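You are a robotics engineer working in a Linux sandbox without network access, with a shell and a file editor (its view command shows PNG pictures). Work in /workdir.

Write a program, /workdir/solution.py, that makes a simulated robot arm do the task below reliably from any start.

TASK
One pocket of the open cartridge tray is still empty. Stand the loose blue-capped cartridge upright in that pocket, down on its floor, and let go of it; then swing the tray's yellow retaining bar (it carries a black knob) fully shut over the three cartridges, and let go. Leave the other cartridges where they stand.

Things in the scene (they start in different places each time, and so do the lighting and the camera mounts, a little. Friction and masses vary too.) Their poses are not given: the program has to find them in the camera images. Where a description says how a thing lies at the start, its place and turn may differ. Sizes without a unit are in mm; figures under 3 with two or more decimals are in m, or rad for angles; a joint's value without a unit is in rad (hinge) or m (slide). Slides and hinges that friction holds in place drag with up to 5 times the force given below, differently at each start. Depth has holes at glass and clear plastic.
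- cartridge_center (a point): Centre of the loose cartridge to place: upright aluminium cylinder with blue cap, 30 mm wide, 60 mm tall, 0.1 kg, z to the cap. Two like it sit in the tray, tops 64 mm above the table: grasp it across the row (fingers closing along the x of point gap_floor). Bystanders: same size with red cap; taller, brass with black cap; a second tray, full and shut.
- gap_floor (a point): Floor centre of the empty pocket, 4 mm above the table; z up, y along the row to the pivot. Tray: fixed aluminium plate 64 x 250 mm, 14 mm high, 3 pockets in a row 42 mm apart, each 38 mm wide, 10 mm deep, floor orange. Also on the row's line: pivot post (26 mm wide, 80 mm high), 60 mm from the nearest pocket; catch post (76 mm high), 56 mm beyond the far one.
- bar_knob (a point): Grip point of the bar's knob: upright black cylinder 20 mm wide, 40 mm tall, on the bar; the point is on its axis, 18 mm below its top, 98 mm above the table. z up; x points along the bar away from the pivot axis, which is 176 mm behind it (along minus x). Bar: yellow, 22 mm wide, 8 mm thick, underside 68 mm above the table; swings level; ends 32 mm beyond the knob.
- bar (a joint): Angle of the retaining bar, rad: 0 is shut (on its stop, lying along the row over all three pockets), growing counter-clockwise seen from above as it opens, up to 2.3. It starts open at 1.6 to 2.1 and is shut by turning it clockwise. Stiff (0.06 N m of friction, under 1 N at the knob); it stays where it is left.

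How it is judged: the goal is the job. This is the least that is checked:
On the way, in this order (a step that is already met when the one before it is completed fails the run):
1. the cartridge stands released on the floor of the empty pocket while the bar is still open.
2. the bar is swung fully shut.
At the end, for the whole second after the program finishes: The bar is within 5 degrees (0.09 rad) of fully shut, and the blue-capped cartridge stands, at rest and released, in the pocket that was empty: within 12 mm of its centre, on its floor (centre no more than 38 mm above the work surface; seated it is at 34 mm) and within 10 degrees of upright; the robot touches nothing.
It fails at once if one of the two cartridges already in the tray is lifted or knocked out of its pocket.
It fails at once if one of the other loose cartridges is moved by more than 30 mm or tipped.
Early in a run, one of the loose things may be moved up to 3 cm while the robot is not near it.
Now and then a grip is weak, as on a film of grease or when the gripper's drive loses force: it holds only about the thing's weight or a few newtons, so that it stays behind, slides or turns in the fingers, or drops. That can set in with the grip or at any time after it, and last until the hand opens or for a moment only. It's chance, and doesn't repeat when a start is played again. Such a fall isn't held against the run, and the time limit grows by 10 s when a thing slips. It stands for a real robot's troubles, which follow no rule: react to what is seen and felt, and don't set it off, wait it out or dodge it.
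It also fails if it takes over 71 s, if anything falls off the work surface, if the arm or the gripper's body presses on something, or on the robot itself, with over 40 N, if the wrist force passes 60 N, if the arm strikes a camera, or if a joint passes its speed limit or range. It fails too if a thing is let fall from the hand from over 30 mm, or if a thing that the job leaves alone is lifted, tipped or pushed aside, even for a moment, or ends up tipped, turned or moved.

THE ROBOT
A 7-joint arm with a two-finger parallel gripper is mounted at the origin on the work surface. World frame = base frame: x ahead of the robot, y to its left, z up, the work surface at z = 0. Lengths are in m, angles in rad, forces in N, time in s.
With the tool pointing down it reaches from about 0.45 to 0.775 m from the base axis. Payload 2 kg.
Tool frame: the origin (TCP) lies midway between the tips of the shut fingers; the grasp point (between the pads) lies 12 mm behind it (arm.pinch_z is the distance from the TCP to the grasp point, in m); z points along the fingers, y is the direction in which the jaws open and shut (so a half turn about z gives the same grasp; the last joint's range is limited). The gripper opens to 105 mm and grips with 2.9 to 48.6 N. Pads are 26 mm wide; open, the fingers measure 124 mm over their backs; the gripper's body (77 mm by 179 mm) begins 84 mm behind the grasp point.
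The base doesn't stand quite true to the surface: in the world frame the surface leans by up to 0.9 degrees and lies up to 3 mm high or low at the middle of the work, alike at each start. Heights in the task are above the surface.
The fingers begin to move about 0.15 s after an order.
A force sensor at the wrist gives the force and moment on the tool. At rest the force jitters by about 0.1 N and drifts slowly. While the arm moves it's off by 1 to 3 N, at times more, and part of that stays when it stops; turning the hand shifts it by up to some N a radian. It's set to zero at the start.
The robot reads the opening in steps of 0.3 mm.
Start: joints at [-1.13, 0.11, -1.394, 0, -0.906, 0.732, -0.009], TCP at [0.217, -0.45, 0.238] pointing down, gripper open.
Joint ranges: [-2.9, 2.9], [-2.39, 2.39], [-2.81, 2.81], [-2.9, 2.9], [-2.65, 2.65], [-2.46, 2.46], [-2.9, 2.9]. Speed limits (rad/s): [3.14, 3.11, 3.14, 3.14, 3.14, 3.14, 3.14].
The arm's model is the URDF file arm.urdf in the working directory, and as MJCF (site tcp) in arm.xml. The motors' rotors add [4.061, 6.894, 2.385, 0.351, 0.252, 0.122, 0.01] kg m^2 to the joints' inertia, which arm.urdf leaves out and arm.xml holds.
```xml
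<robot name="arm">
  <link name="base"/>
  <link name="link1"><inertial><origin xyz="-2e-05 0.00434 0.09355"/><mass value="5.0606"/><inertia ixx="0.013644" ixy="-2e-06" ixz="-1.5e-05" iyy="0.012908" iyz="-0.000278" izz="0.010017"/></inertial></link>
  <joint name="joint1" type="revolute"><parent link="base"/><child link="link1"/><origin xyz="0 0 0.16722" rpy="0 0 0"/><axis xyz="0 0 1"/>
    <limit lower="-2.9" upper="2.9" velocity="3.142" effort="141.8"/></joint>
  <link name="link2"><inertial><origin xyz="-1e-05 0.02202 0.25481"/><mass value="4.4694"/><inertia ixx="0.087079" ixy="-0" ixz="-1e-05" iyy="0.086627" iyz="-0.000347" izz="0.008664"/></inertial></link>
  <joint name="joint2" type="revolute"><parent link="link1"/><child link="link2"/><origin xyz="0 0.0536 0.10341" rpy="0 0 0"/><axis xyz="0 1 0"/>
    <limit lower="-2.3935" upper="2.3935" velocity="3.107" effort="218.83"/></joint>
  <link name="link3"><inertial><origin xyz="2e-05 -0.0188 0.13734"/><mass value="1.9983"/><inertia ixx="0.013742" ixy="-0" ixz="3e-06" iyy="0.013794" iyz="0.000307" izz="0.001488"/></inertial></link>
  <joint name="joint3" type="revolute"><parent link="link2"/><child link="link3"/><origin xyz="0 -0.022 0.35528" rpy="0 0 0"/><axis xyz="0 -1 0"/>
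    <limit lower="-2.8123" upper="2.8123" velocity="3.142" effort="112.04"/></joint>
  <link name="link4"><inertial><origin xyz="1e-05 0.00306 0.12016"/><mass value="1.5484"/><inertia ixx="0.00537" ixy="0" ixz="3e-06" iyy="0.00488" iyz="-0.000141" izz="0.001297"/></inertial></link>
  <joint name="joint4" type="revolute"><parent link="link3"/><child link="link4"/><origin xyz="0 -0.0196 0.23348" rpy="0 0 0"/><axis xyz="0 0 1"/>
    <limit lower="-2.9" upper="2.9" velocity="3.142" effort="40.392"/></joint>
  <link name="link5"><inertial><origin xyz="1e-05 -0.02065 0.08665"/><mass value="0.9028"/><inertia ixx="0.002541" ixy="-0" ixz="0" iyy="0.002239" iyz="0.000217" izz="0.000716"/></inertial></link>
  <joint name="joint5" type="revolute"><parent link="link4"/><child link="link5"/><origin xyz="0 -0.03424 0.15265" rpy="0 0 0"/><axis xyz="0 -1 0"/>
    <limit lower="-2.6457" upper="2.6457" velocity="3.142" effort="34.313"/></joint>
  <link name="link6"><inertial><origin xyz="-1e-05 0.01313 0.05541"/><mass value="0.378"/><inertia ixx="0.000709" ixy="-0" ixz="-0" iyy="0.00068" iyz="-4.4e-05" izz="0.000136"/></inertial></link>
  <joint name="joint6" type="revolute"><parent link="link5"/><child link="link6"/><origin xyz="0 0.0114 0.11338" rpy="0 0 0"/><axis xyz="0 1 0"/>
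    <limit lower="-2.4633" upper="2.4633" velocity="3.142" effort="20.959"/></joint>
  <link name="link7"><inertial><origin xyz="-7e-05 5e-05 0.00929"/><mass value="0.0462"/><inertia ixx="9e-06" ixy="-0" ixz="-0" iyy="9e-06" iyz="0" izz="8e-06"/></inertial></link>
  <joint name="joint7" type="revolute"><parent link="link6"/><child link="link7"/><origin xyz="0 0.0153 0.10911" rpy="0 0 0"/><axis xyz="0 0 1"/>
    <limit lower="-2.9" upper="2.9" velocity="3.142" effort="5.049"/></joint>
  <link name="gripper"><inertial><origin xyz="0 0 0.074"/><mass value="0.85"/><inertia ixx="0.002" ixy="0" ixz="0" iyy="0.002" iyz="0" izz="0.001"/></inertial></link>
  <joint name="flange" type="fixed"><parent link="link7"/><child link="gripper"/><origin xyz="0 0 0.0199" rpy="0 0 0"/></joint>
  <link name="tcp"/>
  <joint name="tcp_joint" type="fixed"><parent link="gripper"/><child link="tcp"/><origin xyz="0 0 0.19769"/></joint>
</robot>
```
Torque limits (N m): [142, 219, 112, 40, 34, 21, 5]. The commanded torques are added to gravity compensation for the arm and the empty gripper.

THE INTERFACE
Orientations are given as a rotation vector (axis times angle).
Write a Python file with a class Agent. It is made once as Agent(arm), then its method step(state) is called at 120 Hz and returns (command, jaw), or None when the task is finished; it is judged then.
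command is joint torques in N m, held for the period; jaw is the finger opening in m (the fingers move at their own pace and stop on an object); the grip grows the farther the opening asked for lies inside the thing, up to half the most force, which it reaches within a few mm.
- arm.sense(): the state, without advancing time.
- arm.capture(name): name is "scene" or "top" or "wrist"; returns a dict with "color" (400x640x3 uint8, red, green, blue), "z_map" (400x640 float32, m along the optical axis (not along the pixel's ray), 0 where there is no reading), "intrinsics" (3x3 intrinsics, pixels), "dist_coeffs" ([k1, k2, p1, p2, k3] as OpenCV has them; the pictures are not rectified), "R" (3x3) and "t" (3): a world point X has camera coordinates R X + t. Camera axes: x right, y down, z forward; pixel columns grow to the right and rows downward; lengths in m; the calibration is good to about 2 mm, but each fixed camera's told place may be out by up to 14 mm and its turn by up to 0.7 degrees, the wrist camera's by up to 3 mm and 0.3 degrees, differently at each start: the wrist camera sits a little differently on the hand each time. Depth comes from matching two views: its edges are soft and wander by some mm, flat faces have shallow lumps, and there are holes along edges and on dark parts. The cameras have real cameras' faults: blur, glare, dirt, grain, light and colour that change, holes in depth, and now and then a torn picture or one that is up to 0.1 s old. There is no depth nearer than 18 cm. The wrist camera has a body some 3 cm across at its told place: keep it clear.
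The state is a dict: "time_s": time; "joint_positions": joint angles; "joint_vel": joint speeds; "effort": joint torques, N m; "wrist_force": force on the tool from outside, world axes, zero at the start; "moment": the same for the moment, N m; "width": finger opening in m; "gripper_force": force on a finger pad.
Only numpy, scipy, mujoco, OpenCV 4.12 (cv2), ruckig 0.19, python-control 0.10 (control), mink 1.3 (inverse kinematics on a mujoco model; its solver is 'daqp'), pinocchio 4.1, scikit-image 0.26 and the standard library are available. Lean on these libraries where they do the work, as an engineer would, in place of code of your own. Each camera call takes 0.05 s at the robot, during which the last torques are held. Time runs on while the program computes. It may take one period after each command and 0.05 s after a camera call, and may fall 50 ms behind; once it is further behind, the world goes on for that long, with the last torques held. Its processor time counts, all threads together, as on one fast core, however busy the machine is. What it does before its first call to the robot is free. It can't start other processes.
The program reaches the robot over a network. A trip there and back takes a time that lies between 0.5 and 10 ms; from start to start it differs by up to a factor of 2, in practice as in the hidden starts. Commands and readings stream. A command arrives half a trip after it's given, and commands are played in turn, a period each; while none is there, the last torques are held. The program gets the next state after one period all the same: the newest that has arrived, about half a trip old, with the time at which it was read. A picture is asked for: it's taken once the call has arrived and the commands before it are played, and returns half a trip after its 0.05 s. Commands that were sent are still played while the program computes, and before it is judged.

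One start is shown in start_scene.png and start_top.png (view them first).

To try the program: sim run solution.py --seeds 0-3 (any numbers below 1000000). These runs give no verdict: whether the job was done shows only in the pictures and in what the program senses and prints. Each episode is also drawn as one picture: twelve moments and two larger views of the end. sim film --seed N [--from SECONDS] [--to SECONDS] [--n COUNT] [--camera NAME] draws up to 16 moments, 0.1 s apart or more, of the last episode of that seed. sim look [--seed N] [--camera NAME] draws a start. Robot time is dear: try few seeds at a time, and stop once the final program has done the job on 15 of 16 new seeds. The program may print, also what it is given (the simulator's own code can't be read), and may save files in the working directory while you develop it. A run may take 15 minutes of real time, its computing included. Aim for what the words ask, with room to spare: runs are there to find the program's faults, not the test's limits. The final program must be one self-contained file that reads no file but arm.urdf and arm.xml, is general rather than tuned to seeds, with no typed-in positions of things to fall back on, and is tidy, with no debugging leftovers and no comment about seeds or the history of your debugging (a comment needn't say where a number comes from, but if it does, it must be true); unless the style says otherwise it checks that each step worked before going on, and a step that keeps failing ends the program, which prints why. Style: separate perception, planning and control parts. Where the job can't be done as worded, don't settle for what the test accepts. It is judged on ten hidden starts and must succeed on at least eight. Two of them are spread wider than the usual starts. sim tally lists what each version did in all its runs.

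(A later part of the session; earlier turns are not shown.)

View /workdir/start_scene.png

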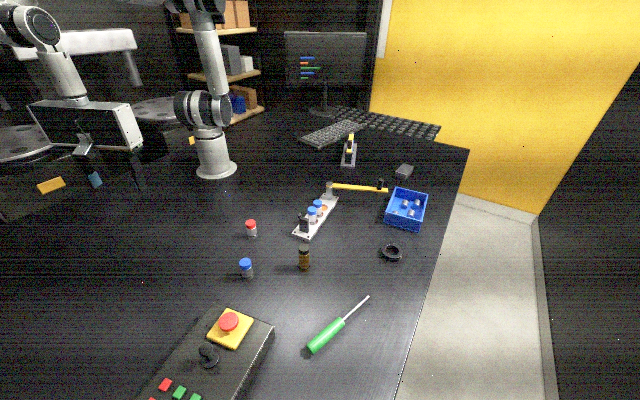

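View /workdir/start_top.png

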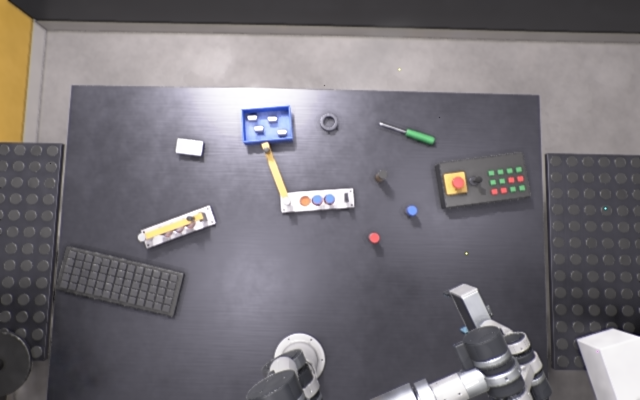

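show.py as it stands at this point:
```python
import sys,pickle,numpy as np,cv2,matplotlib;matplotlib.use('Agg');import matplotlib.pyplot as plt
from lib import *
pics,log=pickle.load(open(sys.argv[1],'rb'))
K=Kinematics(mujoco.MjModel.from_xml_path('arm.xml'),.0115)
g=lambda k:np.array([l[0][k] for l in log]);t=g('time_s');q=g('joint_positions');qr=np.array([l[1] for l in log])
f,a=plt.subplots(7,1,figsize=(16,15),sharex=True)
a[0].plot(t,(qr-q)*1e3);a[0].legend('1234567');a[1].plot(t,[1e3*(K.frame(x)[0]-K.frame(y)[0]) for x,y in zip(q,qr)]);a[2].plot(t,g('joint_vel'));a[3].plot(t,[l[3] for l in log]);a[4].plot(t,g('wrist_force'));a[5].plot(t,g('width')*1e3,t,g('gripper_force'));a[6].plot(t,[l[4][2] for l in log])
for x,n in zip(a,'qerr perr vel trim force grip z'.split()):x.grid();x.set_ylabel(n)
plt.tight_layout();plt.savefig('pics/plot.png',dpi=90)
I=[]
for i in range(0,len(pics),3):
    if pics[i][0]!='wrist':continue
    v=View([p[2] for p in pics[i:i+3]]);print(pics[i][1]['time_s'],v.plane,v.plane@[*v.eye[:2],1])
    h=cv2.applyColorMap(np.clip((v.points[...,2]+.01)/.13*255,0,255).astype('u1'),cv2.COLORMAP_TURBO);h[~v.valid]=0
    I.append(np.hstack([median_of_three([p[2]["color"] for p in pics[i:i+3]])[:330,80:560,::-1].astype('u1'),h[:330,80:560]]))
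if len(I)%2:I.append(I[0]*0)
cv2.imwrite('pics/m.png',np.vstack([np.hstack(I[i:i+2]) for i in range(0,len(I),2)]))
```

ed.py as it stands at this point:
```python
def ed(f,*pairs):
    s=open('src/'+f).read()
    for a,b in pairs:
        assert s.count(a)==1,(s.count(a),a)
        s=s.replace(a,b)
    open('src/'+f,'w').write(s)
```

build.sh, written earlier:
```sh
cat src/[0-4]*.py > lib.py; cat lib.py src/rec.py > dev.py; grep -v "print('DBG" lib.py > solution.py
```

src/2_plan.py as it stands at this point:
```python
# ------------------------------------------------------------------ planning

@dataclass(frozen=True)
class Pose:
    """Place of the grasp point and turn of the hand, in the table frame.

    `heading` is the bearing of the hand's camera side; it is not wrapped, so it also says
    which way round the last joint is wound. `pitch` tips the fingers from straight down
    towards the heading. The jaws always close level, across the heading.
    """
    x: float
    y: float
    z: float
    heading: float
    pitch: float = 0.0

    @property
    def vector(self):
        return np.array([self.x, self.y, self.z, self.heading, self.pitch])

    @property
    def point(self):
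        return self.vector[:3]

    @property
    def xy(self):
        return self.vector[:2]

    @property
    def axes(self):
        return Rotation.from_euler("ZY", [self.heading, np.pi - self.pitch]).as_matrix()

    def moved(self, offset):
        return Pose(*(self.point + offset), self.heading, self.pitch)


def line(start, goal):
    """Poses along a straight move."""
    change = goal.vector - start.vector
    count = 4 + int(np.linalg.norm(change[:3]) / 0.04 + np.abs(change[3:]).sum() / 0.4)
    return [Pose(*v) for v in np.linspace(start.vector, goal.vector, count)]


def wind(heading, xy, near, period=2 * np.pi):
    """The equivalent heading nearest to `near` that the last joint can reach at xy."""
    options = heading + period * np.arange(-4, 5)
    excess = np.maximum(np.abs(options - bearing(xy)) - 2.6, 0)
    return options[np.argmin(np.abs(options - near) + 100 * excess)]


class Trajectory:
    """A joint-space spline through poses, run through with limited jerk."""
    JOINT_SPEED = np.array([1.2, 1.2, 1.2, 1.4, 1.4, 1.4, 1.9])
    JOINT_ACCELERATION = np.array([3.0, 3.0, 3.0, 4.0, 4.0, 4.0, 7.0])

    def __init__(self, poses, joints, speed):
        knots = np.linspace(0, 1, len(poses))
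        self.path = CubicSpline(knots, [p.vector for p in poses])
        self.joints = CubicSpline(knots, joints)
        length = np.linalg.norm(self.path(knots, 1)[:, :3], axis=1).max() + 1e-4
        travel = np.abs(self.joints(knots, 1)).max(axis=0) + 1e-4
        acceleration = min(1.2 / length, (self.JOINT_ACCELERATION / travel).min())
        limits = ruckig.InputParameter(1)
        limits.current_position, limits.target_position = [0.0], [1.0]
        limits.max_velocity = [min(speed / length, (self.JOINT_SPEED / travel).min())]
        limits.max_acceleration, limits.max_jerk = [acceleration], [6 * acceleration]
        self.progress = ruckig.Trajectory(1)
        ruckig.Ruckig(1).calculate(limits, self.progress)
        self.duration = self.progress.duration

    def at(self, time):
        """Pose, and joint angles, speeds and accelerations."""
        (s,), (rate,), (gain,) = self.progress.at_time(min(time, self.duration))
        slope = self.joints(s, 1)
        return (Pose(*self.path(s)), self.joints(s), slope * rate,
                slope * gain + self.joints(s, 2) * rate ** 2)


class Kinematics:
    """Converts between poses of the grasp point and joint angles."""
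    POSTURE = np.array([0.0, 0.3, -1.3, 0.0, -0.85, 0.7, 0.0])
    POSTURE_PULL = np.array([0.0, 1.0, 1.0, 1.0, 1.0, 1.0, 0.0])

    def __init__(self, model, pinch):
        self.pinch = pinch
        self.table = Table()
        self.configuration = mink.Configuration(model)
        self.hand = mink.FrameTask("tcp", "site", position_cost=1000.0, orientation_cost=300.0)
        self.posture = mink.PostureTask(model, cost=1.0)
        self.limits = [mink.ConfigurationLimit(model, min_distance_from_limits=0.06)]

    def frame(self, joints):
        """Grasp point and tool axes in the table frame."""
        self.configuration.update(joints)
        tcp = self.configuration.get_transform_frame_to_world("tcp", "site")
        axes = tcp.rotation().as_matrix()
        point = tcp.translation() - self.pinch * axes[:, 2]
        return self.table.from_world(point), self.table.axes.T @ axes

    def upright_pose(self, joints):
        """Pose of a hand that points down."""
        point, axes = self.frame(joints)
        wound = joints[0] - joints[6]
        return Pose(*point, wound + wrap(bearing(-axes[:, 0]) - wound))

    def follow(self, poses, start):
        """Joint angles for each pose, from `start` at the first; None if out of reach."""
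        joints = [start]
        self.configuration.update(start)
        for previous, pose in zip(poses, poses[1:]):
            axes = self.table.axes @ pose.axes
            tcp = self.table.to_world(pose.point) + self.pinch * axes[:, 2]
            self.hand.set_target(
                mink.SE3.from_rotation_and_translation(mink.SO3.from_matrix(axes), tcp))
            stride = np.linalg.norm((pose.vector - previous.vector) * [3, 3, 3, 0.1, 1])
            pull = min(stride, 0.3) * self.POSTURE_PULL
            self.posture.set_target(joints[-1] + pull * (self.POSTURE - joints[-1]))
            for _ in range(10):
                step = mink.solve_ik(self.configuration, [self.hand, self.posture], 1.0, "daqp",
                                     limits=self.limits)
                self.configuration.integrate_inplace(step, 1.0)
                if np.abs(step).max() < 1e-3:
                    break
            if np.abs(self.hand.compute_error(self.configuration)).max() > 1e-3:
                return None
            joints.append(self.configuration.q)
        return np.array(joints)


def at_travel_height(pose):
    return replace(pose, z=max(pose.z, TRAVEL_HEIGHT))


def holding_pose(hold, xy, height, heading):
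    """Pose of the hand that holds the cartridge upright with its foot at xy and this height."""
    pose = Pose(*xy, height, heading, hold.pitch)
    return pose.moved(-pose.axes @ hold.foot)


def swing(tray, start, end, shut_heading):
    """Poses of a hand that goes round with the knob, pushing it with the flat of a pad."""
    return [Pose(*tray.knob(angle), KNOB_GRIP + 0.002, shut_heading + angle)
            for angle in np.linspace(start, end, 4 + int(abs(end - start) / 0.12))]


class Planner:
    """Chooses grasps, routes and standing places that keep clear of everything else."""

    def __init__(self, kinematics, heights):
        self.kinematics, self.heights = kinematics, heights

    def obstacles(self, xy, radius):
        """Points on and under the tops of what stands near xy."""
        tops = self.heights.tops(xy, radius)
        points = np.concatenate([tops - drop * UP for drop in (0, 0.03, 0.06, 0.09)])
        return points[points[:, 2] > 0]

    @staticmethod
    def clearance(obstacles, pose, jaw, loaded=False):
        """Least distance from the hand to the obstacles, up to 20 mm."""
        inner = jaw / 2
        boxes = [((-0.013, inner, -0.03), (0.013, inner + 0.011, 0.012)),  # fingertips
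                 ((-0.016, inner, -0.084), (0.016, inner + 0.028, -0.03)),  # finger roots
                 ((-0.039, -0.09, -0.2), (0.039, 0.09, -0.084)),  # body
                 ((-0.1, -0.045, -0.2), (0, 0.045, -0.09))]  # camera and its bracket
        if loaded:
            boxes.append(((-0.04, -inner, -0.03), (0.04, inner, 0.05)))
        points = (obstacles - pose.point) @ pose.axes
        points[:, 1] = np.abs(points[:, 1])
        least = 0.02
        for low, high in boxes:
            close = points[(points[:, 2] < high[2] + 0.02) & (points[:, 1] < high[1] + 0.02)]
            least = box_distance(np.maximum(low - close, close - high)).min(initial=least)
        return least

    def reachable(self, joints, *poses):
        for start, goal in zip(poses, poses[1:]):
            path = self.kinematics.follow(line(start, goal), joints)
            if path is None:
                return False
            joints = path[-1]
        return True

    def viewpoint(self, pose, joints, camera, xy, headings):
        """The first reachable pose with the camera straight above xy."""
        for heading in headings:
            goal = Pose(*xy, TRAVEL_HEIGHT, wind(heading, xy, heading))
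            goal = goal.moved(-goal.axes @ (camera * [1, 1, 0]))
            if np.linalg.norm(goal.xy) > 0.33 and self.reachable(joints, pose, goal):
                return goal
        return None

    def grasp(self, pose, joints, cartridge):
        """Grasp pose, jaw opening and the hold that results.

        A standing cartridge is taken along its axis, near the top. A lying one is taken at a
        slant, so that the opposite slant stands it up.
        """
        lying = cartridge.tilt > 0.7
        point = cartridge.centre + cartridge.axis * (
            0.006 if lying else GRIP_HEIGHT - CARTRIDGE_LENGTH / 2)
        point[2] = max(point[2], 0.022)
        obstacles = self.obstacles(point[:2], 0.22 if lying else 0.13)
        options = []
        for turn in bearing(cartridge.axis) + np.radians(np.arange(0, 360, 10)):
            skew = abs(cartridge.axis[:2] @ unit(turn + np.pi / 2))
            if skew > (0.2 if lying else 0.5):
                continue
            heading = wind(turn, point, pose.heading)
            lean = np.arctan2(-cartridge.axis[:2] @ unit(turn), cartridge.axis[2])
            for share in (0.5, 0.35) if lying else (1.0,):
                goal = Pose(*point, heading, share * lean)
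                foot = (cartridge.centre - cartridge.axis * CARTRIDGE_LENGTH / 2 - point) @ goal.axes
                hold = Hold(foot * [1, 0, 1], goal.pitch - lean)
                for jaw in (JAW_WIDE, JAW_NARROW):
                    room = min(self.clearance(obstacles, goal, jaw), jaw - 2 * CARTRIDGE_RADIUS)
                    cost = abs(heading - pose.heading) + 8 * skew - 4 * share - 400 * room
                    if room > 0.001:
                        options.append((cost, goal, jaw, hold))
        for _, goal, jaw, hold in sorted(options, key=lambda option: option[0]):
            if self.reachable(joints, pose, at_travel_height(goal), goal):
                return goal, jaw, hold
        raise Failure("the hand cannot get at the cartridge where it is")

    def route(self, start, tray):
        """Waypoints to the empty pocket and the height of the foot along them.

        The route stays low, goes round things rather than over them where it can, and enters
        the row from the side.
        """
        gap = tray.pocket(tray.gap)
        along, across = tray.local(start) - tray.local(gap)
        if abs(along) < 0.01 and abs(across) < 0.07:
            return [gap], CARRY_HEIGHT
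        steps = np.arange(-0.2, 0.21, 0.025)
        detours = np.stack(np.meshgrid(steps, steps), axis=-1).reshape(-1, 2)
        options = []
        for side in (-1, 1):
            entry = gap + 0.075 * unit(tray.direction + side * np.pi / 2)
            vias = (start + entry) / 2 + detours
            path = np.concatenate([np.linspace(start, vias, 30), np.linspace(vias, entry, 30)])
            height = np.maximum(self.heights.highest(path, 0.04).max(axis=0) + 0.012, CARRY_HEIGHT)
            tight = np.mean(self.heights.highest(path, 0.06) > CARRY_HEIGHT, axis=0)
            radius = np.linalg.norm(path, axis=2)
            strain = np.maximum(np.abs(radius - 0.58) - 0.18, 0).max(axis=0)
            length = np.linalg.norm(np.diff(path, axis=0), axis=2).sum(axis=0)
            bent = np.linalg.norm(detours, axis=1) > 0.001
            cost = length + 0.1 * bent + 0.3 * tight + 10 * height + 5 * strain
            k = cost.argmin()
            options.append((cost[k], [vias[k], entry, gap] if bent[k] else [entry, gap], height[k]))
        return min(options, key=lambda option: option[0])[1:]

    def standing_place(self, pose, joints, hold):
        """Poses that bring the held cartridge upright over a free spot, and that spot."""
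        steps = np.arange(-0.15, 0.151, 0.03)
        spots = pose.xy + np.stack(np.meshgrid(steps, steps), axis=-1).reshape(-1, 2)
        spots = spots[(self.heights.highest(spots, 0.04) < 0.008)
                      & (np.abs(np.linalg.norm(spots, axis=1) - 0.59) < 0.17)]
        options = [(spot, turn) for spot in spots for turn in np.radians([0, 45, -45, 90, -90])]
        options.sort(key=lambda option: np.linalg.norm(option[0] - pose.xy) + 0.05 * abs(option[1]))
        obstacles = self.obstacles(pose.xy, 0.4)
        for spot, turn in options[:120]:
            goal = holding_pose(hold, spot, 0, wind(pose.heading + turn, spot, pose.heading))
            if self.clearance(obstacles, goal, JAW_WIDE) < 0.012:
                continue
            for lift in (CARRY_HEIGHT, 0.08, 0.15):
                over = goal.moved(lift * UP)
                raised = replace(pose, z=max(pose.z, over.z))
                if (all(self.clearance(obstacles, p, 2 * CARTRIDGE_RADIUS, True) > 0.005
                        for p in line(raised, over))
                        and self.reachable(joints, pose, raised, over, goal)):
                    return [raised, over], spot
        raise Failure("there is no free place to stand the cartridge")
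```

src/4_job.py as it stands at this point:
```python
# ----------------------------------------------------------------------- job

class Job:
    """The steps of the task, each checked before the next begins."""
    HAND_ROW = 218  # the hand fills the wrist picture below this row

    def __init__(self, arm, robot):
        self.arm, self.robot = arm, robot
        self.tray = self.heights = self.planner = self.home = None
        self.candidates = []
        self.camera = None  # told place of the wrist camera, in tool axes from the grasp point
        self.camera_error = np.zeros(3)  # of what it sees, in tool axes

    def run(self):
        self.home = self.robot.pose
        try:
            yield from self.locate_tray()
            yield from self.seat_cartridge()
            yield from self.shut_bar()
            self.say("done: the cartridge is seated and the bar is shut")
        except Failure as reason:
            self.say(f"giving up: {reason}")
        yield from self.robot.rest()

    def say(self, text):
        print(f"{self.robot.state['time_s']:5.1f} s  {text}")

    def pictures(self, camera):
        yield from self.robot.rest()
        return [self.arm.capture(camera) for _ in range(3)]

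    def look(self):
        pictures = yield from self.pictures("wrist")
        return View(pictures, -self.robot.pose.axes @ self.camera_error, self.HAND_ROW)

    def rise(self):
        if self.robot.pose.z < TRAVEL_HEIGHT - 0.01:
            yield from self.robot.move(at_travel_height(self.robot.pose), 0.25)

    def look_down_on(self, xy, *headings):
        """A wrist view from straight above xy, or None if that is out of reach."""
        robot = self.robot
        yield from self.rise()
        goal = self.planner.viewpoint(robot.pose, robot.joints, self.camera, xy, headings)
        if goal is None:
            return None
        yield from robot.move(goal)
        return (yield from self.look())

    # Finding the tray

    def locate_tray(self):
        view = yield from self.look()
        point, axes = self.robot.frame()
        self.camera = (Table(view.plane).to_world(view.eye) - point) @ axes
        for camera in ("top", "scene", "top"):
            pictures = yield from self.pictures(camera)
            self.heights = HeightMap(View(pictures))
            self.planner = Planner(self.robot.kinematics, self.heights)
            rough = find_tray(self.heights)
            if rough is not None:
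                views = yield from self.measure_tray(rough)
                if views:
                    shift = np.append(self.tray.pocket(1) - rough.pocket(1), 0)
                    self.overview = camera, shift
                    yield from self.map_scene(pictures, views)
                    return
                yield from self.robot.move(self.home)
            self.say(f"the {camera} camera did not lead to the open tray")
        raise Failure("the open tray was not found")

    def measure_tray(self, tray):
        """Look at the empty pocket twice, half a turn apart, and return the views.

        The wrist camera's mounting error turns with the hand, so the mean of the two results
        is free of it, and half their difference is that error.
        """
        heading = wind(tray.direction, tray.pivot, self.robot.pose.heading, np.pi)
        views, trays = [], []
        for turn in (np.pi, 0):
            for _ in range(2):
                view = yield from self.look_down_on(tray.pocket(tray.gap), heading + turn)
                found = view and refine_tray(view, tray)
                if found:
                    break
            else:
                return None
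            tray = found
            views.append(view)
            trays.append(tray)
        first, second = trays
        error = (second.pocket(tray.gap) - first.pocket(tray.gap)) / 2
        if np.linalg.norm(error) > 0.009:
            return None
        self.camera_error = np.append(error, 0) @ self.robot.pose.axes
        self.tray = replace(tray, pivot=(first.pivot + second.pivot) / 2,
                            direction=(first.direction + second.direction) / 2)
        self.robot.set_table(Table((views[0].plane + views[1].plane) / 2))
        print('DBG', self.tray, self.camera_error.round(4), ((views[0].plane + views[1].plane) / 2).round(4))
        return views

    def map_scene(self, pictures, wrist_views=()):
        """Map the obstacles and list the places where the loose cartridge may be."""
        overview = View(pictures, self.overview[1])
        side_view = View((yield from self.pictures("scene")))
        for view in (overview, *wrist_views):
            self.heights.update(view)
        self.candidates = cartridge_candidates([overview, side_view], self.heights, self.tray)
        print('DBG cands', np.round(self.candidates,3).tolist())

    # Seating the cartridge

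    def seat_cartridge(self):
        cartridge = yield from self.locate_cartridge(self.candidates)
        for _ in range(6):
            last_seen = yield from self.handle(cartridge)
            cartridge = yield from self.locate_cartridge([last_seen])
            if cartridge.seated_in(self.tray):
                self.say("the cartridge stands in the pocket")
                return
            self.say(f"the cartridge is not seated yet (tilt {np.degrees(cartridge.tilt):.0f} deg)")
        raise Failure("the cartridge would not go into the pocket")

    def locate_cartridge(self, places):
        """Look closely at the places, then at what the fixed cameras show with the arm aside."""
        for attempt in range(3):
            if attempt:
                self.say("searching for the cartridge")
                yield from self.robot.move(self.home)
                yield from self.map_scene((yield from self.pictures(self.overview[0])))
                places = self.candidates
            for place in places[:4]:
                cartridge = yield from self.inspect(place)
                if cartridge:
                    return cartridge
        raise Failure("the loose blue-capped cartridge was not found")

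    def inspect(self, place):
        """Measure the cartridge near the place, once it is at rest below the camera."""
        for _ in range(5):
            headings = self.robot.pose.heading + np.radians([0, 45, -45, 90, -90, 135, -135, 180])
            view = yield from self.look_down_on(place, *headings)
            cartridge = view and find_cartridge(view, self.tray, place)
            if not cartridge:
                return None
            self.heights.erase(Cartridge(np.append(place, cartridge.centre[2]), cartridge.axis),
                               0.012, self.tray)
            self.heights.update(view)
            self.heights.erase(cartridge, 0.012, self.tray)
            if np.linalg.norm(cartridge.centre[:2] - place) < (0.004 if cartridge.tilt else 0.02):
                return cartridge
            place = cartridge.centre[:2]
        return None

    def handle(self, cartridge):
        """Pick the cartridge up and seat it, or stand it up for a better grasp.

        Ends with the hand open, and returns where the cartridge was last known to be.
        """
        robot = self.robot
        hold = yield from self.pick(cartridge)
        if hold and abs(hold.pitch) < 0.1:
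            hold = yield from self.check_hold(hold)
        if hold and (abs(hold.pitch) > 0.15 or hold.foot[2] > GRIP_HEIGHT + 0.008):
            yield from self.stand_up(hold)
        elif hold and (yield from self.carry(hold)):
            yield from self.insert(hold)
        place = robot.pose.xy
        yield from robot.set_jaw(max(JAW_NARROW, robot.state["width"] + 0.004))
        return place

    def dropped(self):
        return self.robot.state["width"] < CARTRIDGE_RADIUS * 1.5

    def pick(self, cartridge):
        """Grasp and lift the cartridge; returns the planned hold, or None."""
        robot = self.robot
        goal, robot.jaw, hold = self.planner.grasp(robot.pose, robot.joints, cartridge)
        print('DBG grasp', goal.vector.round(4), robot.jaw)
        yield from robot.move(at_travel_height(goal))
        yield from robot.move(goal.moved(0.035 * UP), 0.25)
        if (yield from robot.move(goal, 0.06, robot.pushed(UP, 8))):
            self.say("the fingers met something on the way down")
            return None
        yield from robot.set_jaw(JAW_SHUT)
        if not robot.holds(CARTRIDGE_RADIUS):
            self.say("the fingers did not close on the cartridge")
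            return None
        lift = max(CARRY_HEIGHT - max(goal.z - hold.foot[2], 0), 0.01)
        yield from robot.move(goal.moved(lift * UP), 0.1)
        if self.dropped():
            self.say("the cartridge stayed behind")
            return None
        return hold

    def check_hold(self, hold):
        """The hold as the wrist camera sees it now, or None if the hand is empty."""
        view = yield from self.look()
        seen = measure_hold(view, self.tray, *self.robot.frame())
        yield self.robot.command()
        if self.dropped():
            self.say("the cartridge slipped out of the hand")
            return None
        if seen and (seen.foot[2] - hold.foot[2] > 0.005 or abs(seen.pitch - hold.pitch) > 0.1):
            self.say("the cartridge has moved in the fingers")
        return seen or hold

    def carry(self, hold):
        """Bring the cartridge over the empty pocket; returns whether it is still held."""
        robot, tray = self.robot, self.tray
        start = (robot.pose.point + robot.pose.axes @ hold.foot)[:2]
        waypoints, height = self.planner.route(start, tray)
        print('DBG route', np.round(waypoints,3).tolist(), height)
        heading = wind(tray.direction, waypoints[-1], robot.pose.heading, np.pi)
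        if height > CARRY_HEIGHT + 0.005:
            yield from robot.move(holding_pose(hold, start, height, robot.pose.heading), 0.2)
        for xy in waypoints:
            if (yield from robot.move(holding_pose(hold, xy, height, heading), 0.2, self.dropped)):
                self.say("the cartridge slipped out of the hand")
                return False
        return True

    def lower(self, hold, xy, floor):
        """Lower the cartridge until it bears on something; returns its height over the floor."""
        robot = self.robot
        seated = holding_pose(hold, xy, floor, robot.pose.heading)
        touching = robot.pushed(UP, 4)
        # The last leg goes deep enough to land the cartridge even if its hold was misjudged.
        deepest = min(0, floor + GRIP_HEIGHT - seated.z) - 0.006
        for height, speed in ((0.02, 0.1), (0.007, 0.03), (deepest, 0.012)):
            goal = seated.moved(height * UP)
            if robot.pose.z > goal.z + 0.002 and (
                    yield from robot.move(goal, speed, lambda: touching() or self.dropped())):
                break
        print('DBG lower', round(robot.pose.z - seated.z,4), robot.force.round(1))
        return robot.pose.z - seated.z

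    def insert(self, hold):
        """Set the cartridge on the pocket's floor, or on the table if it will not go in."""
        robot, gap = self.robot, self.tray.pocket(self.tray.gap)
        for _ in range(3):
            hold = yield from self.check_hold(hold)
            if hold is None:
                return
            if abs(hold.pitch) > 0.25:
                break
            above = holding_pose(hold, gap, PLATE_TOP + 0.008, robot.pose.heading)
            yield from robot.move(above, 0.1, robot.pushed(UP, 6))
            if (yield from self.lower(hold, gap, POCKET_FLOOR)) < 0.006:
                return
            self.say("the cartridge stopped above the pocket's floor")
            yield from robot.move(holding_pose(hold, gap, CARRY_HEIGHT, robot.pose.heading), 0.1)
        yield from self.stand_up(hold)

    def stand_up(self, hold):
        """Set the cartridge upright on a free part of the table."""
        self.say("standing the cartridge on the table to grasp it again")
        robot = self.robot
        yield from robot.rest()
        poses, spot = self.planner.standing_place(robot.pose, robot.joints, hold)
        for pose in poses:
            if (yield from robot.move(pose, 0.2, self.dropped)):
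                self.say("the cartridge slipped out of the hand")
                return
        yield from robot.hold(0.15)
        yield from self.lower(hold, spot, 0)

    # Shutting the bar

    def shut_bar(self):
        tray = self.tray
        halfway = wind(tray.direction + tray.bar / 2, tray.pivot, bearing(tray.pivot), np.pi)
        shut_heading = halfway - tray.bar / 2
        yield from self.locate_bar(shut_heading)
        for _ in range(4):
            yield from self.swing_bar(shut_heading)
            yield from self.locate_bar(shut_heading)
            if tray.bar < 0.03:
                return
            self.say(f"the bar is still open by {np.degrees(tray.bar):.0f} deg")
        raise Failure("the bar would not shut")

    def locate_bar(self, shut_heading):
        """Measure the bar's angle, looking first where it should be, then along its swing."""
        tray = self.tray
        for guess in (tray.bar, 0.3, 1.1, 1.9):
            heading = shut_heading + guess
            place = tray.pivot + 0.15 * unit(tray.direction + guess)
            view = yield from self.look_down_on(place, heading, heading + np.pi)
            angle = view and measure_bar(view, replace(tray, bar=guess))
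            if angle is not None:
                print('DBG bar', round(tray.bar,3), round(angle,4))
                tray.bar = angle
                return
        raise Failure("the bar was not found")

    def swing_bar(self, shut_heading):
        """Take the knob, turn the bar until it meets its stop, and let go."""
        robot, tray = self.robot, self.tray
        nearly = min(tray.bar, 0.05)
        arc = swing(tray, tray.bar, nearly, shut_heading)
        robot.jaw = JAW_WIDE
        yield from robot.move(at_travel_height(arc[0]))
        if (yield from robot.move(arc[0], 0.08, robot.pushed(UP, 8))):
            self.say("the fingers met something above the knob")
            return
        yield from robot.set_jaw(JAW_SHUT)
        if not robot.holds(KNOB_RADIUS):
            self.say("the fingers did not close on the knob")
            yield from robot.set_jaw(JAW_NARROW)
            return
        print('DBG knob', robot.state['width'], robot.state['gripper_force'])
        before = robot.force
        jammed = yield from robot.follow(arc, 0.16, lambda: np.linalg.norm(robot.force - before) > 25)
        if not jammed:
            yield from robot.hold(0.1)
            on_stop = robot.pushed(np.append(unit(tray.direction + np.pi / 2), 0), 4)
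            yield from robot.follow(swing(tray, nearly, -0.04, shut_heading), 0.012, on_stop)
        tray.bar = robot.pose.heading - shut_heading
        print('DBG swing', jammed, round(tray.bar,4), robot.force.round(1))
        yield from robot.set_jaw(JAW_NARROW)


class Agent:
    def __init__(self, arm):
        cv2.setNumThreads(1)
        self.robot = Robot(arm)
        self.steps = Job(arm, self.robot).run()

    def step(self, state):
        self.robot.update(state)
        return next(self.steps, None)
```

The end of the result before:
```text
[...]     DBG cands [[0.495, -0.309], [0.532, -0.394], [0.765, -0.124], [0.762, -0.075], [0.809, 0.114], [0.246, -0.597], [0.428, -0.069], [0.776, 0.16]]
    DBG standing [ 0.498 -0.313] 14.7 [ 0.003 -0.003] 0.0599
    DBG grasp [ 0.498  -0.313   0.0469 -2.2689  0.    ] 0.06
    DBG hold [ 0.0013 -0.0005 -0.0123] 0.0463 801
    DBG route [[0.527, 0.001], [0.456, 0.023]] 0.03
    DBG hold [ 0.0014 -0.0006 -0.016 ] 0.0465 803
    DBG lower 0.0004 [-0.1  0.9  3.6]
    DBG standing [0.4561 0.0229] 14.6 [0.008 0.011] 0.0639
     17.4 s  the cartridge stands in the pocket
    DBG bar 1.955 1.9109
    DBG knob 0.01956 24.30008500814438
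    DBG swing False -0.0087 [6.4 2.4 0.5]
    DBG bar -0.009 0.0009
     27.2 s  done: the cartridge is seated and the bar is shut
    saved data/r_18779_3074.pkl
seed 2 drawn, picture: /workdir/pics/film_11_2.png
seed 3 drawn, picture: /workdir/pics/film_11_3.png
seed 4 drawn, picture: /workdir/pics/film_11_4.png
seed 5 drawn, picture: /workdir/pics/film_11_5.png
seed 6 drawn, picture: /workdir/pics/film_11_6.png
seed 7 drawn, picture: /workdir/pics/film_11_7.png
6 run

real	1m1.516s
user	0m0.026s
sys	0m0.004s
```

```bash
cd /workdir; python3 show.py data/r_11069_3263.pkl >/dev/null
cat > src/spill.py <<'E'

_carry=Job.carry
def _spill(self,hold):
    if getattr(self,'spilt',0): return (yield from _carry(self,hold))
    self.spilt=1;r=self.robot;rng=np.random.default_rng(int(abs(self.tray.pivot[1])*1e6))
    start=r.pose.xy;w,h=self.planner.route(start,self.tray)
    xy=start+(w[0]-start)*rng.uniform(.5,1);hd=wind(rng.uniform(-3,3),xy,r.pose.heading)
    yield from r.move(Pose(*xy,r.pose.z,hd),.2)
    yield from r.move(Pose(*xy,.066,hd,.55),.2)
    r.jaw=.05;yield from r.hold(.8)
    print('SPILT',r.state['time_s'])
    return False
Job.carry=_spill
E
cat lib.py src/spill.py src/rec.py > spill.py; sim run spill.py --seeds 10-12
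```

View /workdir/pics/plot.png

```text
seed 10: stopped at 49.24 s: the program stopped with an error, or used up its computing time (49.24 s, 0.19 s of it while the program computed)
  peaks (forces smoothed over 0.04 s; joint_speed as a share of its limit): {'wrist_N': 10.02, 'joint_speed': 0.6}
  printed:
    Traceback (most recent call last):
      File "/workdir/spill.py", line 1227, in step
        if o is None: s.dump()
                      ~~~~~~^^
      File "/workdir/spill.py", line 1221, in dump
        _pk.dump((s.pics,s.log),open(n,'wb'))
        ~~~~~~~~^^^^^^^^^^^^^^^^^^^^^^^^^^^^^
    OSError: [Errno 27] File too large
    DBG tray misfit 0.47326633 724
    DBG refine [ 0.4185  0.0626 -1.9041] 3207 0.99
    DBG refine [ 0.4226  0.0655 -1.9013] 3243 1.0
    DBG Tray(pivot=array([0.46744676, 0.20018159]), direction=np.float64(-1.9027303718541826), gap=2, bar=np.float64(1.6057029118347832)) [ 0.002   0.0015 -0.    ] [ 0.0049  0.0102 -0.0068]
    DBG cands [[0.602, -0.244], [0.447, -0.33], [0.402, 0.009]]
    DBG standing [ 0.6105 -0.2624] 14.7 [0.007 0.002] 0.0602
    DBG standing [ 0.6104 -0.2622] 14.6 [ 0.001 -0.001] 0.0601
    DBG grasp [ 0.6104 -0.2622  0.0471 -1.2217  0.    ] 0.06
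    DBG hold [ 0.0016 -0.0005 -0.006 ] 0.0467 838
    SPILT 16.0667
    DBG fallen Cartridge(centre=array([ 0.5366054 , -0.04218886,  0.01465324]), axis=array([ 0.80524684, -0.59292966, -0.00345659])) 284 285 -0.00045037051130287185
    DBG fallen Cartridge(centre=array([ 0.53624002, -0.04214285,  0.0146885 ]), axis=array([ 0.81045848, -0.58578688,  0.00328459])) 273 275 -0.0004099602985511482
     19.0 s  the cartridge is not seated yet (tilt 90 deg)
    DBG grasp [ 0.5411 -0.0457  0.022   2.5157  0.7838] 0.06
     22.9 s  standing the cartridge on the table to grasp it again
    DBG lower 0.0026 [0.4 0.7 3.5]
    DBG standing [ 0.5406 -0.073 ] 14.6 [0.012 0.002] 0.0601
     30.0 s  the cartridge is not seated yet (tilt 0 deg)
    DBG grasp [ 0.5406 -0.073   0.0471  1.7453  0.    ] 0.06
    DBG hold [ 0.0004 -0.0003 -0.0166] 0.0469 837
    DBG route [[0.491, 0.04], [0.421, 0.064]] 0.03
    DBG hold [ 0.0004 -0.0003 -0.0147] 0.0472 846
    DBG lower 0.0 [-0.5 -1.5  5.1]
    DBG standing [0.4204 0.0648] 14.5 [0.006 0.002] 0.0641
     39.4 s  the cartridge stands in the pocket
    DBG bar 1.606 1.6709
    DBG knob 0.01956 24.299994707107544
    DBG swing False -0.0041 [ 3.9 -4.   3.6]
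    DBG bar -0.004 0.0008
     48.9 s  done: the cartridge is seated and the bar is shut
    saved data/r_27021_5587.pkl
seed 11: stopped at 47.10 s: the program stopped with an error, or used up its computing time (47.1 s, 0.24 s of it while the program computed)
  peaks (forces smoothed over 0.04 s; joint_speed as a share of its limit): {'wrist_N': 8.78, 'joint_speed': 0.6}
  printed:
    Traceback (most recent call last):
      File "/workdir/spill.py", line 1227, in step
        if o is None: s.dump()
                      ~~~~~~^^
      File "/workdir/spill.py", line 1221, in dump
        _pk.dump((s.pics,s.log),open(n,'wb'))
        ~~~~~~~~^^^^^^^^^^^^^^^^^^^^^^^^^^^^^
    OSError: [Errno 27] File too large
    DBG tray misfit 0.5237569 713
    DBG refine [ 0.4854  0.0379 -2.0113] 3317 0.99
    DBG refine [ 0.4832  0.0456 -2.0105] 3266 0.99
    DBG Tray(pivot=array([0.50986814, 0.09602105]), direction=np.float64(-2.010874405887299), gap=0, bar=np.float64(2.0245819323134224)) [ 0.003  -0.0027 -0.    ] [ 0.0048  0.0102 -0.0052]
    DBG cands [[0.542, -0.261], [0.622, -0.237], [0.423, -0.087], [0.809, 0.165], [0.242, -0.583], [0.105, -0.688]]
    DBG standing [ 0.5474 -0.2455] 14.8 [-0.001 -0.011] 0.0601
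    DBG grasp [ 0.5474 -0.2455  0.0471 -2.0944  0.    ] 0.06
    DBG hold [ 0.0016  0.0005 -0.0154] 0.0456 881
    SPILT 14.0167
    DBG fallen Cartridge(centre=array([ 0.57160166, -0.01487515,  0.01472629]), axis=array([8.27994260e-01, 5.60736187e-01, 6.59408588e-04])) 285 286 -0.0002934885434464213
    DBG fallen Cartridge(centre=array([ 0.57149053, -0.0150578 ,  0.01467208]), axis=array([0.82664939, 0.56269599, 0.00490044])) 273 273 -0.00047475176740532747
     16.9 s  the cartridge is not seated yet (tilt 90 deg)
    DBG grasp [ 0.5765 -0.0117  0.022  -2.7185  0.548 ] 0.06
     20.6 s  standing the cartridge on the table to grasp it again
    DBG lower 0.0024 [-0.3 -0.6  3.5]
    DBG standing [ 0.5803 -0.0445] 14.8 [-0.006  0.013] 0.0601
     27.8 s  the cartridge is not seated yet (tilt 0 deg)
    DBG grasp [ 0.5803 -0.0445  0.0471 -1.9199  0.    ] 0.06
    DBG hold [ 0.0011  0.0004 -0.0111] 0.0447 885
    DBG route [[0.552, 0.01], [0.484, 0.042]] 0.03
    DBG hold [ 0.0013  0.0006 -0.0147] 0.0466 883
    DBG lower 0.0005 [-0.5  0.9  3.2]
    DBG standing [0.4849 0.0412] 14.6 [0.006 0.004] 0.0641
     36.8 s  the cartridge stands in the pocket
    DBG bar 2.025 2.0129
    DBG knob 0.01956 24.299978613853455
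    DBG swing False -0.0053 [ 4.6 -2.7  0.6]
    DBG bar -0.005 0.0019
     46.8 s  done: the cartridge is seated and the bar is shut
    saved data/r_27017_5343.pkl
seed 12: stopped at 52.31 s: the program stopped with an error, or used up its computing time (52.31 s, 0.19 s of it while the program computed)
  peaks (forces smoothed over 0.04 s; joint_speed as a share of its limit): {'wrist_N': 8.37, 'joint_speed': 0.61}
  printed:
    Traceback (most recent call last):
      File "/workdir/spill.py", line 1227, in step
        if o is None: s.dump()
                      ~~~~~~^^
      File "/workdir/spill.py", line 1221, in dump
        _pk.dump((s.pics,s.log),open(n,'wb'))
        ~~~~~~~~^^^^^^^^^^^^^^^^^^^^^^^^^^^^^
    OSError: [Errno 27] File too large
    DBG tray misfit 0.4918231 760
    DBG refine [ 0.4366  0.1023 -1.251 ] 3302 1.0
    DBG refine [ 0.4363  0.1011 -1.2507] 3380 0.98
    DBG Tray(pivot=array([0.39112755, 0.23840736]), direction=np.float64(-1.250845705136624), gap=2, bar=np.float64(2.059488517353309)) [-0.0005 -0.0003  0.    ] [ 0.0049  0.0102 -0.0029]
    DBG cands [[0.539, -0.325], [0.637, -0.25], [0.453, 0.044]]
    DBG standing [ 0.5334 -0.3214] 14.8 [ 0.004 -0.002] 0.0602
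    DBG grasp [ 0.5334 -0.3214  0.0472 -1.2217  0.    ] 0.06
    DBG hold [ 0.0008 -0.     -0.0051] 0.0451 757
    SPILT 15.2333
    DBG fallen Cartridge(centre=array([ 0.55470465, -0.15089172,  0.01478911]), axis=array([ 0.6908505 , -0.72299648, -0.00129284])) 288 289 -0.0002496606886781671
    DBG fallen Cartridge(centre=array([ 0.55444026, -0.1509042 ,  0.01473645]), axis=array([ 6.79551718e-01, -7.33627442e-01, -4.88680725e-04])) 274 276 -0.00027820467487186216
     18.2 s  the cartridge is not seated yet (tilt 90 deg)
    DBG grasp [ 0.5585 -0.1553  0.022   2.3179  0.5499] 0.06
     22.0 s  standing the cartridge on the table to grasp it again
    DBG lower -0.0017 [-1.6 -0.1  4.5]
    DBG standing [ 0.559  -0.1862] 14.6 [0.006 0.014] 0.0603
     31.7 s  the cartridge is not seated yet (tilt 0 deg)
    DBG grasp [ 0.559  -0.1862  0.0473  2.2689  0.    ] 0.06
    DBG hold [ 0.0005 -0.0001 -0.0062] 0.0459 765
    DBG route [[0.508, 0.125], [0.436, 0.102]] 0.03
    DBG hold [ 0.0005  0.     -0.0088] 0.0484 779
    DBG lower -0.0011 [-0.2 -0.8  3.3]
    DBG standing [0.4364 0.1018] 14.8 [ 0.006 -0.002] 0.0643
     42.1 s  the cartridge stands in the pocket
    DBG bar 2.059 2.0677
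    DBG knob 0.01956 24.300017058849335
    DBG swing False -0.0053 [5.6 1.7 1.7]
    DBG bar -0.005 0.0012
     52.0 s  done: the cartridge is seated and the bar is shut
    saved data/r_27018_5973.pkl
seed 10 drawn, picture: /workdir/pics/film_14_10.png
seed 11 drawn, picture: /workdir/pics/film_14_11.png
seed 12 drawn, picture: /workdir/pics/film_14_12.png
3 run
```

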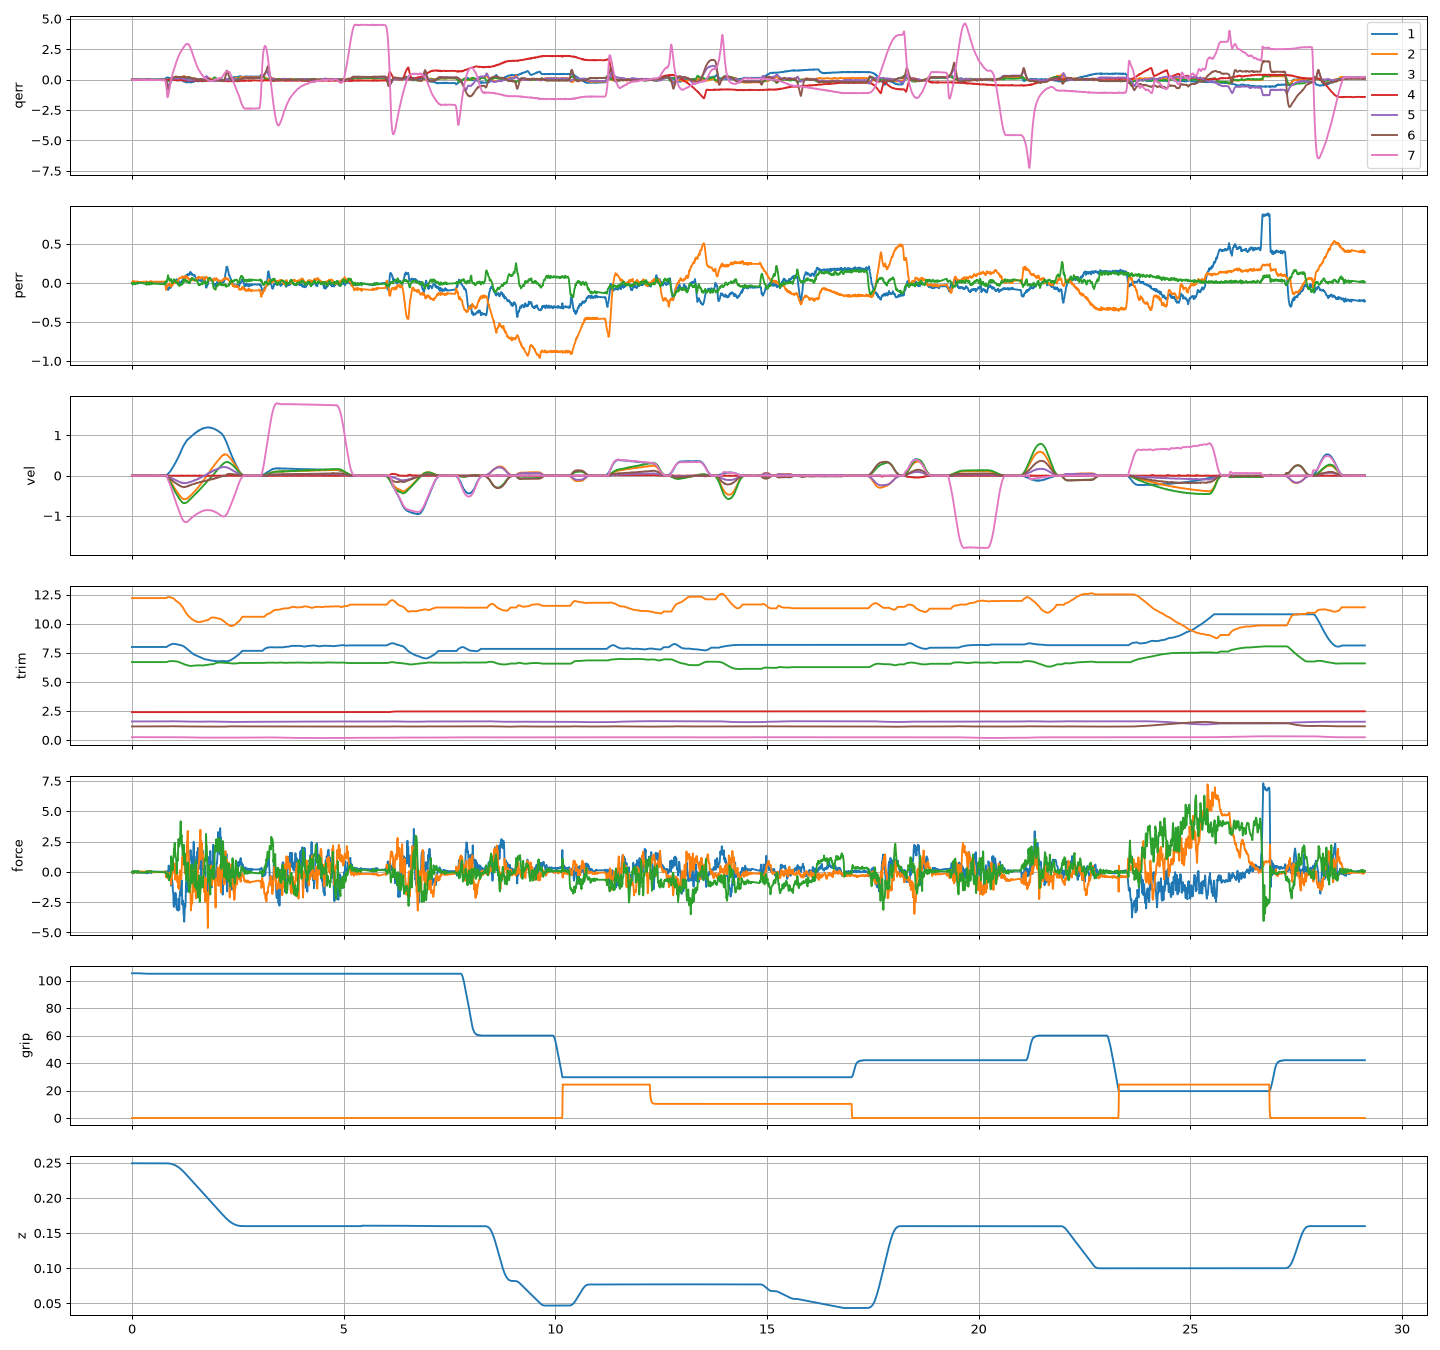

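```bash
cd /workdir; rm data/r_270*; python3 - <<'E'
from ed import ed
ed('2_plan.py',('> 0.33 and','> 0.28 and'),
('''class Planner:''','''def heading_when_shut(tray):
    """The hand's heading at the end of the swing that winds the last joint least."""
    def winding(heading):
        return max(abs(p.heading - bearing(p.xy)) for p in swing(tray, tray.bar, 0, heading))

    return min(tray.direction + np.pi * np.arange(-2, 3), key=winding)


def opposite_headings(tray):
    """Two headings half a turn apart, as near to along the row as the last joint allows."""
    outward = bearing(tray.pocket(tray.gap))
    first = outward + np.clip((tray.direction - outward) % np.pi, 0.75, np.pi - 0.75)
    return first, first - np.pi


class Planner:'''))
ed('4_job.py',
('''        heading = wind(tray.direction, tray.pivot, self.robot.pose.heading, np.pi)
''',''),('for turn in (np.pi, 0):','for heading in opposite_headings(tray):'),('heading + turn)','heading)'),
('''        halfway = wind(tray.direction + tray.bar / 2, tray.pivot, bearing(tray.pivot), np.pi)
        shut_heading = halfway - tray.bar / 2
''','''        shut_heading = heading_when_shut(tray)
'''),
('''        """Look closely at the places, then at what the fixed cameras show with the arm aside."""
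        for attempt in range(3):
            if attempt:
''','''        """Look closely at the places, then at what the fixed cameras show with the arm aside.

        The later rounds look from a little to one side, in case glare hid the cap.
        """
        for aside in (0, -0.06, 0.06):
            if aside:
'''),('self.inspect(place)','self.inspect(place, aside)'),('def inspect(self, place)','def inspect(self, place, aside)'),
('look_down_on(place, *headings)','look_down_on(place + (aside, 0), *headings)'))
ed('rec.py',('(s.pics,s.log)','(s.pics[15:51],s.log)'))
E
sh build.sh
cat > ktest.py <<'E'
from lib import *
rng=np.random.default_rng(0);K=Kinematics(mujoco.MjModel.from_xml_path('arm.xml'),.0115);P=Planner(K,None);cam=np.array([-.0795,-.025,-.166]);bad=0;n=0;Q=[]
while n<200:
    t=Tray(np.array([rng.uniform(.36,.62),rng.uniform(-.1,.35)]),-1.57+rng.uniform(-1,1),rng.integers(3),rng.uniform(1.6,2.1))
    if np.linalg.norm(t.knob(0))<.35 or max(np.linalg.norm(t.knob(a)) for a in np.linspace(0,t.bar,9))>.8: continue
    n+=1;q=np.array([-1.13,.11,-1.394,0,-.906,.732,-.009]);p=K.upright_pose(q)
    def go(poses):
        global p,q
        J=K.follow(poses,q);Q.append(J[-1]);q=J[-1];p=poses[-1]
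    mv=lambda g:go(line(p,g))
    try:
        s='view'
        for h in opposite_headings(t): mv(P.viewpoint(p,q,cam,t.pocket(t.gap),[h]))
        s='pick';c=np.array([rng.uniform(.38,.7),rng.uniform(-.38,-.1)]);mv(P.viewpoint(p,q,cam,c,p.heading+np.radians([0,45,-45,90,-90,135,-135,180])));mv(Pose(*c,.077,p.heading))
        s='put';g=t.pocket(t.gap);mv(Pose(*g,.05,wind(t.direction,g,p.heading,np.pi)));mv(P.viewpoint(p,q,cam,g,p.heading+np.radians([0,45,-45])))
        s='bar';h=heading_when_shut(t);mv(P.viewpoint(p,q,cam,t.pivot+.15*unit(t.direction+t.bar),[h+t.bar,h+t.bar+np.pi]));a=swing(t,t.bar,-.04,h);mv(a[0]);go(a)
        s='end';mv(P.viewpoint(p,q,cam,t.pivot+.15*unit(t.direction),[h,h+np.pi]))
    except Exception as e: bad+=1;print(s,t)
print(bad,n,np.min(Q,0).round(2),np.max(Q,0).round(2))
E
python3 ktest.py
cat > src/spill.py <<'E'

_ins=Job.insert
def _spill(self,hold):
    if getattr(self,'spilt',0): return (yield from _ins(self,hold))
    self.spilt=1;r=self.robot;t=self.tray
    off=[.037,.011,-.017][t.gap]
    yield from r.move(Pose(*(r.pose.xy+off*unit(t.direction+np.pi/2)),r.pose.z,r.pose.heading),.2)
    r.jaw=.06;yield from r.hold(.8)
    print('SPILT',off,r.state['time_s'])
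Job.insert=_spill
E
cat lib.py src/spill.py src/rec.py > spill.py; sim run spill.py --seeds 5-7 | grep -v -e refine -e cands -e misfit -e 'DBG bar' -e knob
```

```text
0 200 [-0.76 -0.38 -2.04 -0.   -1.04  0.32 -2.55] [ 0.77  1.19 -0.16  0.   -0.37  1.43  2.64]
seed 5: ran (55.31 s, 0.42 s of it while the program computed)
  peaks (forces smoothed over 0.04 s; joint_speed as a share of its limit): {'wrist_N': 7.76, 'joint_speed': 0.6}
  printed:
    DBG Tray(pivot=array([0.44703282, 0.24679622]), direction=np.float64(-1.432741189294485), gap=0, bar=np.float64(1.8849555921538759)) [-0.0019 -0.002   0.    ] [ 0.0049  0.0101 -0.0056]
    DBG standing [ 0.4547 -0.1493] 14.6 [ 0.003 -0.001] 0.0599
    DBG grasp [ 0.4547 -0.1493  0.0469 -1.3963  0.    ] 0.06
    DBG hold [ 0.0017  0.0002 -0.0159] 0.0458 691
    DBG route [[0.567, 0.05], [0.53, 0.198], [0.455, 0.187]] 0.03
    SPILT 0.037 15.8917
    DBG fallen Cartridge(centre=array([0.53693977, 0.19786432, 0.01448237]), axis=array([ 0.99048199,  0.13753855, -0.00534514])) 272 272 -0.0006777711152195862
    DBG fallen Cartridge(centre=array([0.53711287, 0.19819092, 0.01453585]), axis=array([0.99046518, 0.13775256, 0.00171956])) 275 276 -0.0005157124053012784
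     18.8 s  the cartridge is not seated yet (tilt 90 deg)
    DBG grasp [ 0.5431  0.199   0.022  -0.0363 -0.5492] 0.06
     23.1 s  standing the cartridge on the table to grasp it again
    DBG lower 0.0043 [-0.6 -0.7  2.7]
    DBG standing [0.6336 0.2253] 14.6 [-0.005 -0.002] 0.0599
     34.4 s  the cartridge is not seated yet (tilt 0 deg)
    DBG grasp [0.6336 0.2253 0.0469 1.0472 0.    ] 0.06
    DBG hold [ 0.0006  0.0001 -0.0188] 0.0458 697
    DBG route [[0.53, 0.198], [0.455, 0.187]] 0.03
    DBG hold [ 0.0005  0.0002 -0.0129] 0.0463 695
    DBG lower 0.0006 [-0.2 -1.4  3.4]
    DBG standing [0.4549 0.1877] 14.8 [-0.002  0.002] 0.0639
     43.9 s  the cartridge stands in the pocket
    DBG swing False -0.0052 [4.9 0.1 2.1]
     53.5 s  done: the cartridge is seated and the bar is shut
    saved data/r_5302_6147.pkl
seed 6: ran (53.81 s, 0.42 s of it while the program computed)
  peaks (forces smoothed over 0.04 s; joint_speed as a share of its limit): {'wrist_N': 11.36, 'joint_speed': 0.6}
  printed:
    DBG Tray(pivot=array([0.48053727, 0.13708342]), direction=np.float64(-1.1290670132489802), gap=2, bar=np.float64(1.6406094968746698)) [ 0.0008 -0.0015 -0.    ] [ 0.0048  0.0102 -0.002 ]
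    DBG standing [ 0.6829 -0.2841] 14.7 [-0.007  0.004] 0.0599
    DBG standing [ 0.6831 -0.2847] 14.8 [-0.001 -0.014] 0.0598
    DBG grasp [ 0.6831 -0.2847  0.0468 -1.0472  0.    ] 0.06
    DBG hold [ 0.0012 -0.     -0.0068] 0.0466 805
    DBG route [[0.646, 0.003], [0.61, 0.039], [0.542, 0.007]] 0.03
    SPILT -0.017 16.3
    DBG fallen Cartridge(centre=array([0.60582832, 0.03514669, 0.01449631]), axis=array([ 0.91430476,  0.40502261, -0.00186776])) 279 279 -0.0005596916835007258
    DBG fallen Cartridge(centre=array([0.60540374, 0.03506112, 0.01455532]), axis=array([0.91852282, 0.39534855, 0.00391762])) 299 299 -0.0005620926376271058
     19.4 s  the cartridge is not seated yet (tilt 90 deg)
    DBG grasp [ 0.6109  0.0374  0.022  -2.7351  0.7834] 0.06
     25.0 s  standing the cartridge on the table to grasp it again
    DBG lower -0.0028 [ 0.5 -0.4  4.1]
    DBG standing [0.641  0.0391] 14.6 [-0.003  0.01 ] 0.0599
     33.7 s  the cartridge is not seated yet (tilt 0 deg)
    DBG grasp [ 0.641   0.0391  0.0469 -1.2217  0.    ] 0.06
    DBG hold [ 0.0011 -0.0001 -0.0102] 0.0461 826
    DBG route [[0.61, 0.039], [0.542, 0.007]] 0.03
    DBG hold [ 0.0011 -0.0001 -0.0072] 0.045 818
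    DBG lower 0.0018 [-1.2  0.7  4.2]
    DBG standing [0.5423 0.0064] 14.6 [-0.01   0.003] 0.0639
     42.6 s  the cartridge stands in the pocket
    DBG swing False -0.0053 [2.1 9.8 6. ]
     52.0 s  done: the cartridge is seated and the bar is shut
    saved data/r_5304_5949.pkl
seed 7: ran (18.99 s, 0.22 s of it while the program computed)
  peaks (forces smoothed over 0.04 s; joint_speed as a share of its limit): {'wrist_N': 2.01, 'joint_speed': 0.6}
  printed:
    DBG Tray(pivot=array([0.48638438, 0.12075725]), direction=np.float64(-1.876476027263937), gap=1, bar=np.float64(1.9547687622336491)) [ 0.0011 -0.0001 -0.    ] [ 0.0048  0.0102 -0.0036]
    DBG standing [ 0.4981 -0.3128] 14.6 [ 0.001 -0.005] 0.0599
    DBG grasp [ 0.4981 -0.3128  0.0469 -2.2689  0.    ] 0.06
    DBG hold [ 0.001  -0.0005 -0.0064] 0.0463 794
    DBG route [[0.527, 0.001], [0.456, 0.023]] 0.03
    SPILT 0.011 14.6
    DBG fallen Cartridge(centre=array([0.44368606, 0.02746468, 0.02698973]), axis=array([-0.90260877,  0.29856607,  0.31008984])) 293 296 0.003426421740864178
    DBG fallen Cartridge(centre=array([0.44315291, 0.0275515 , 0.02701538]), axis=array([-0.90276706,  0.29540634,  0.31264472])) 287 293 0.0033879834635035036
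     17.3 s  the cartridge is not seated yet (tilt 72 deg)
     17.3 s  giving up: the hand cannot get at the cartridge where it is
    saved data/r_5303_1928.pkl
seed 5 drawn, picture: /workdir/pics/film_17_5.png
seed 6 drawn, picture: /workdir/pics/film_17_6.png
seed 7 drawn, picture: /workdir/pics/film_17_7.png
3 run
```

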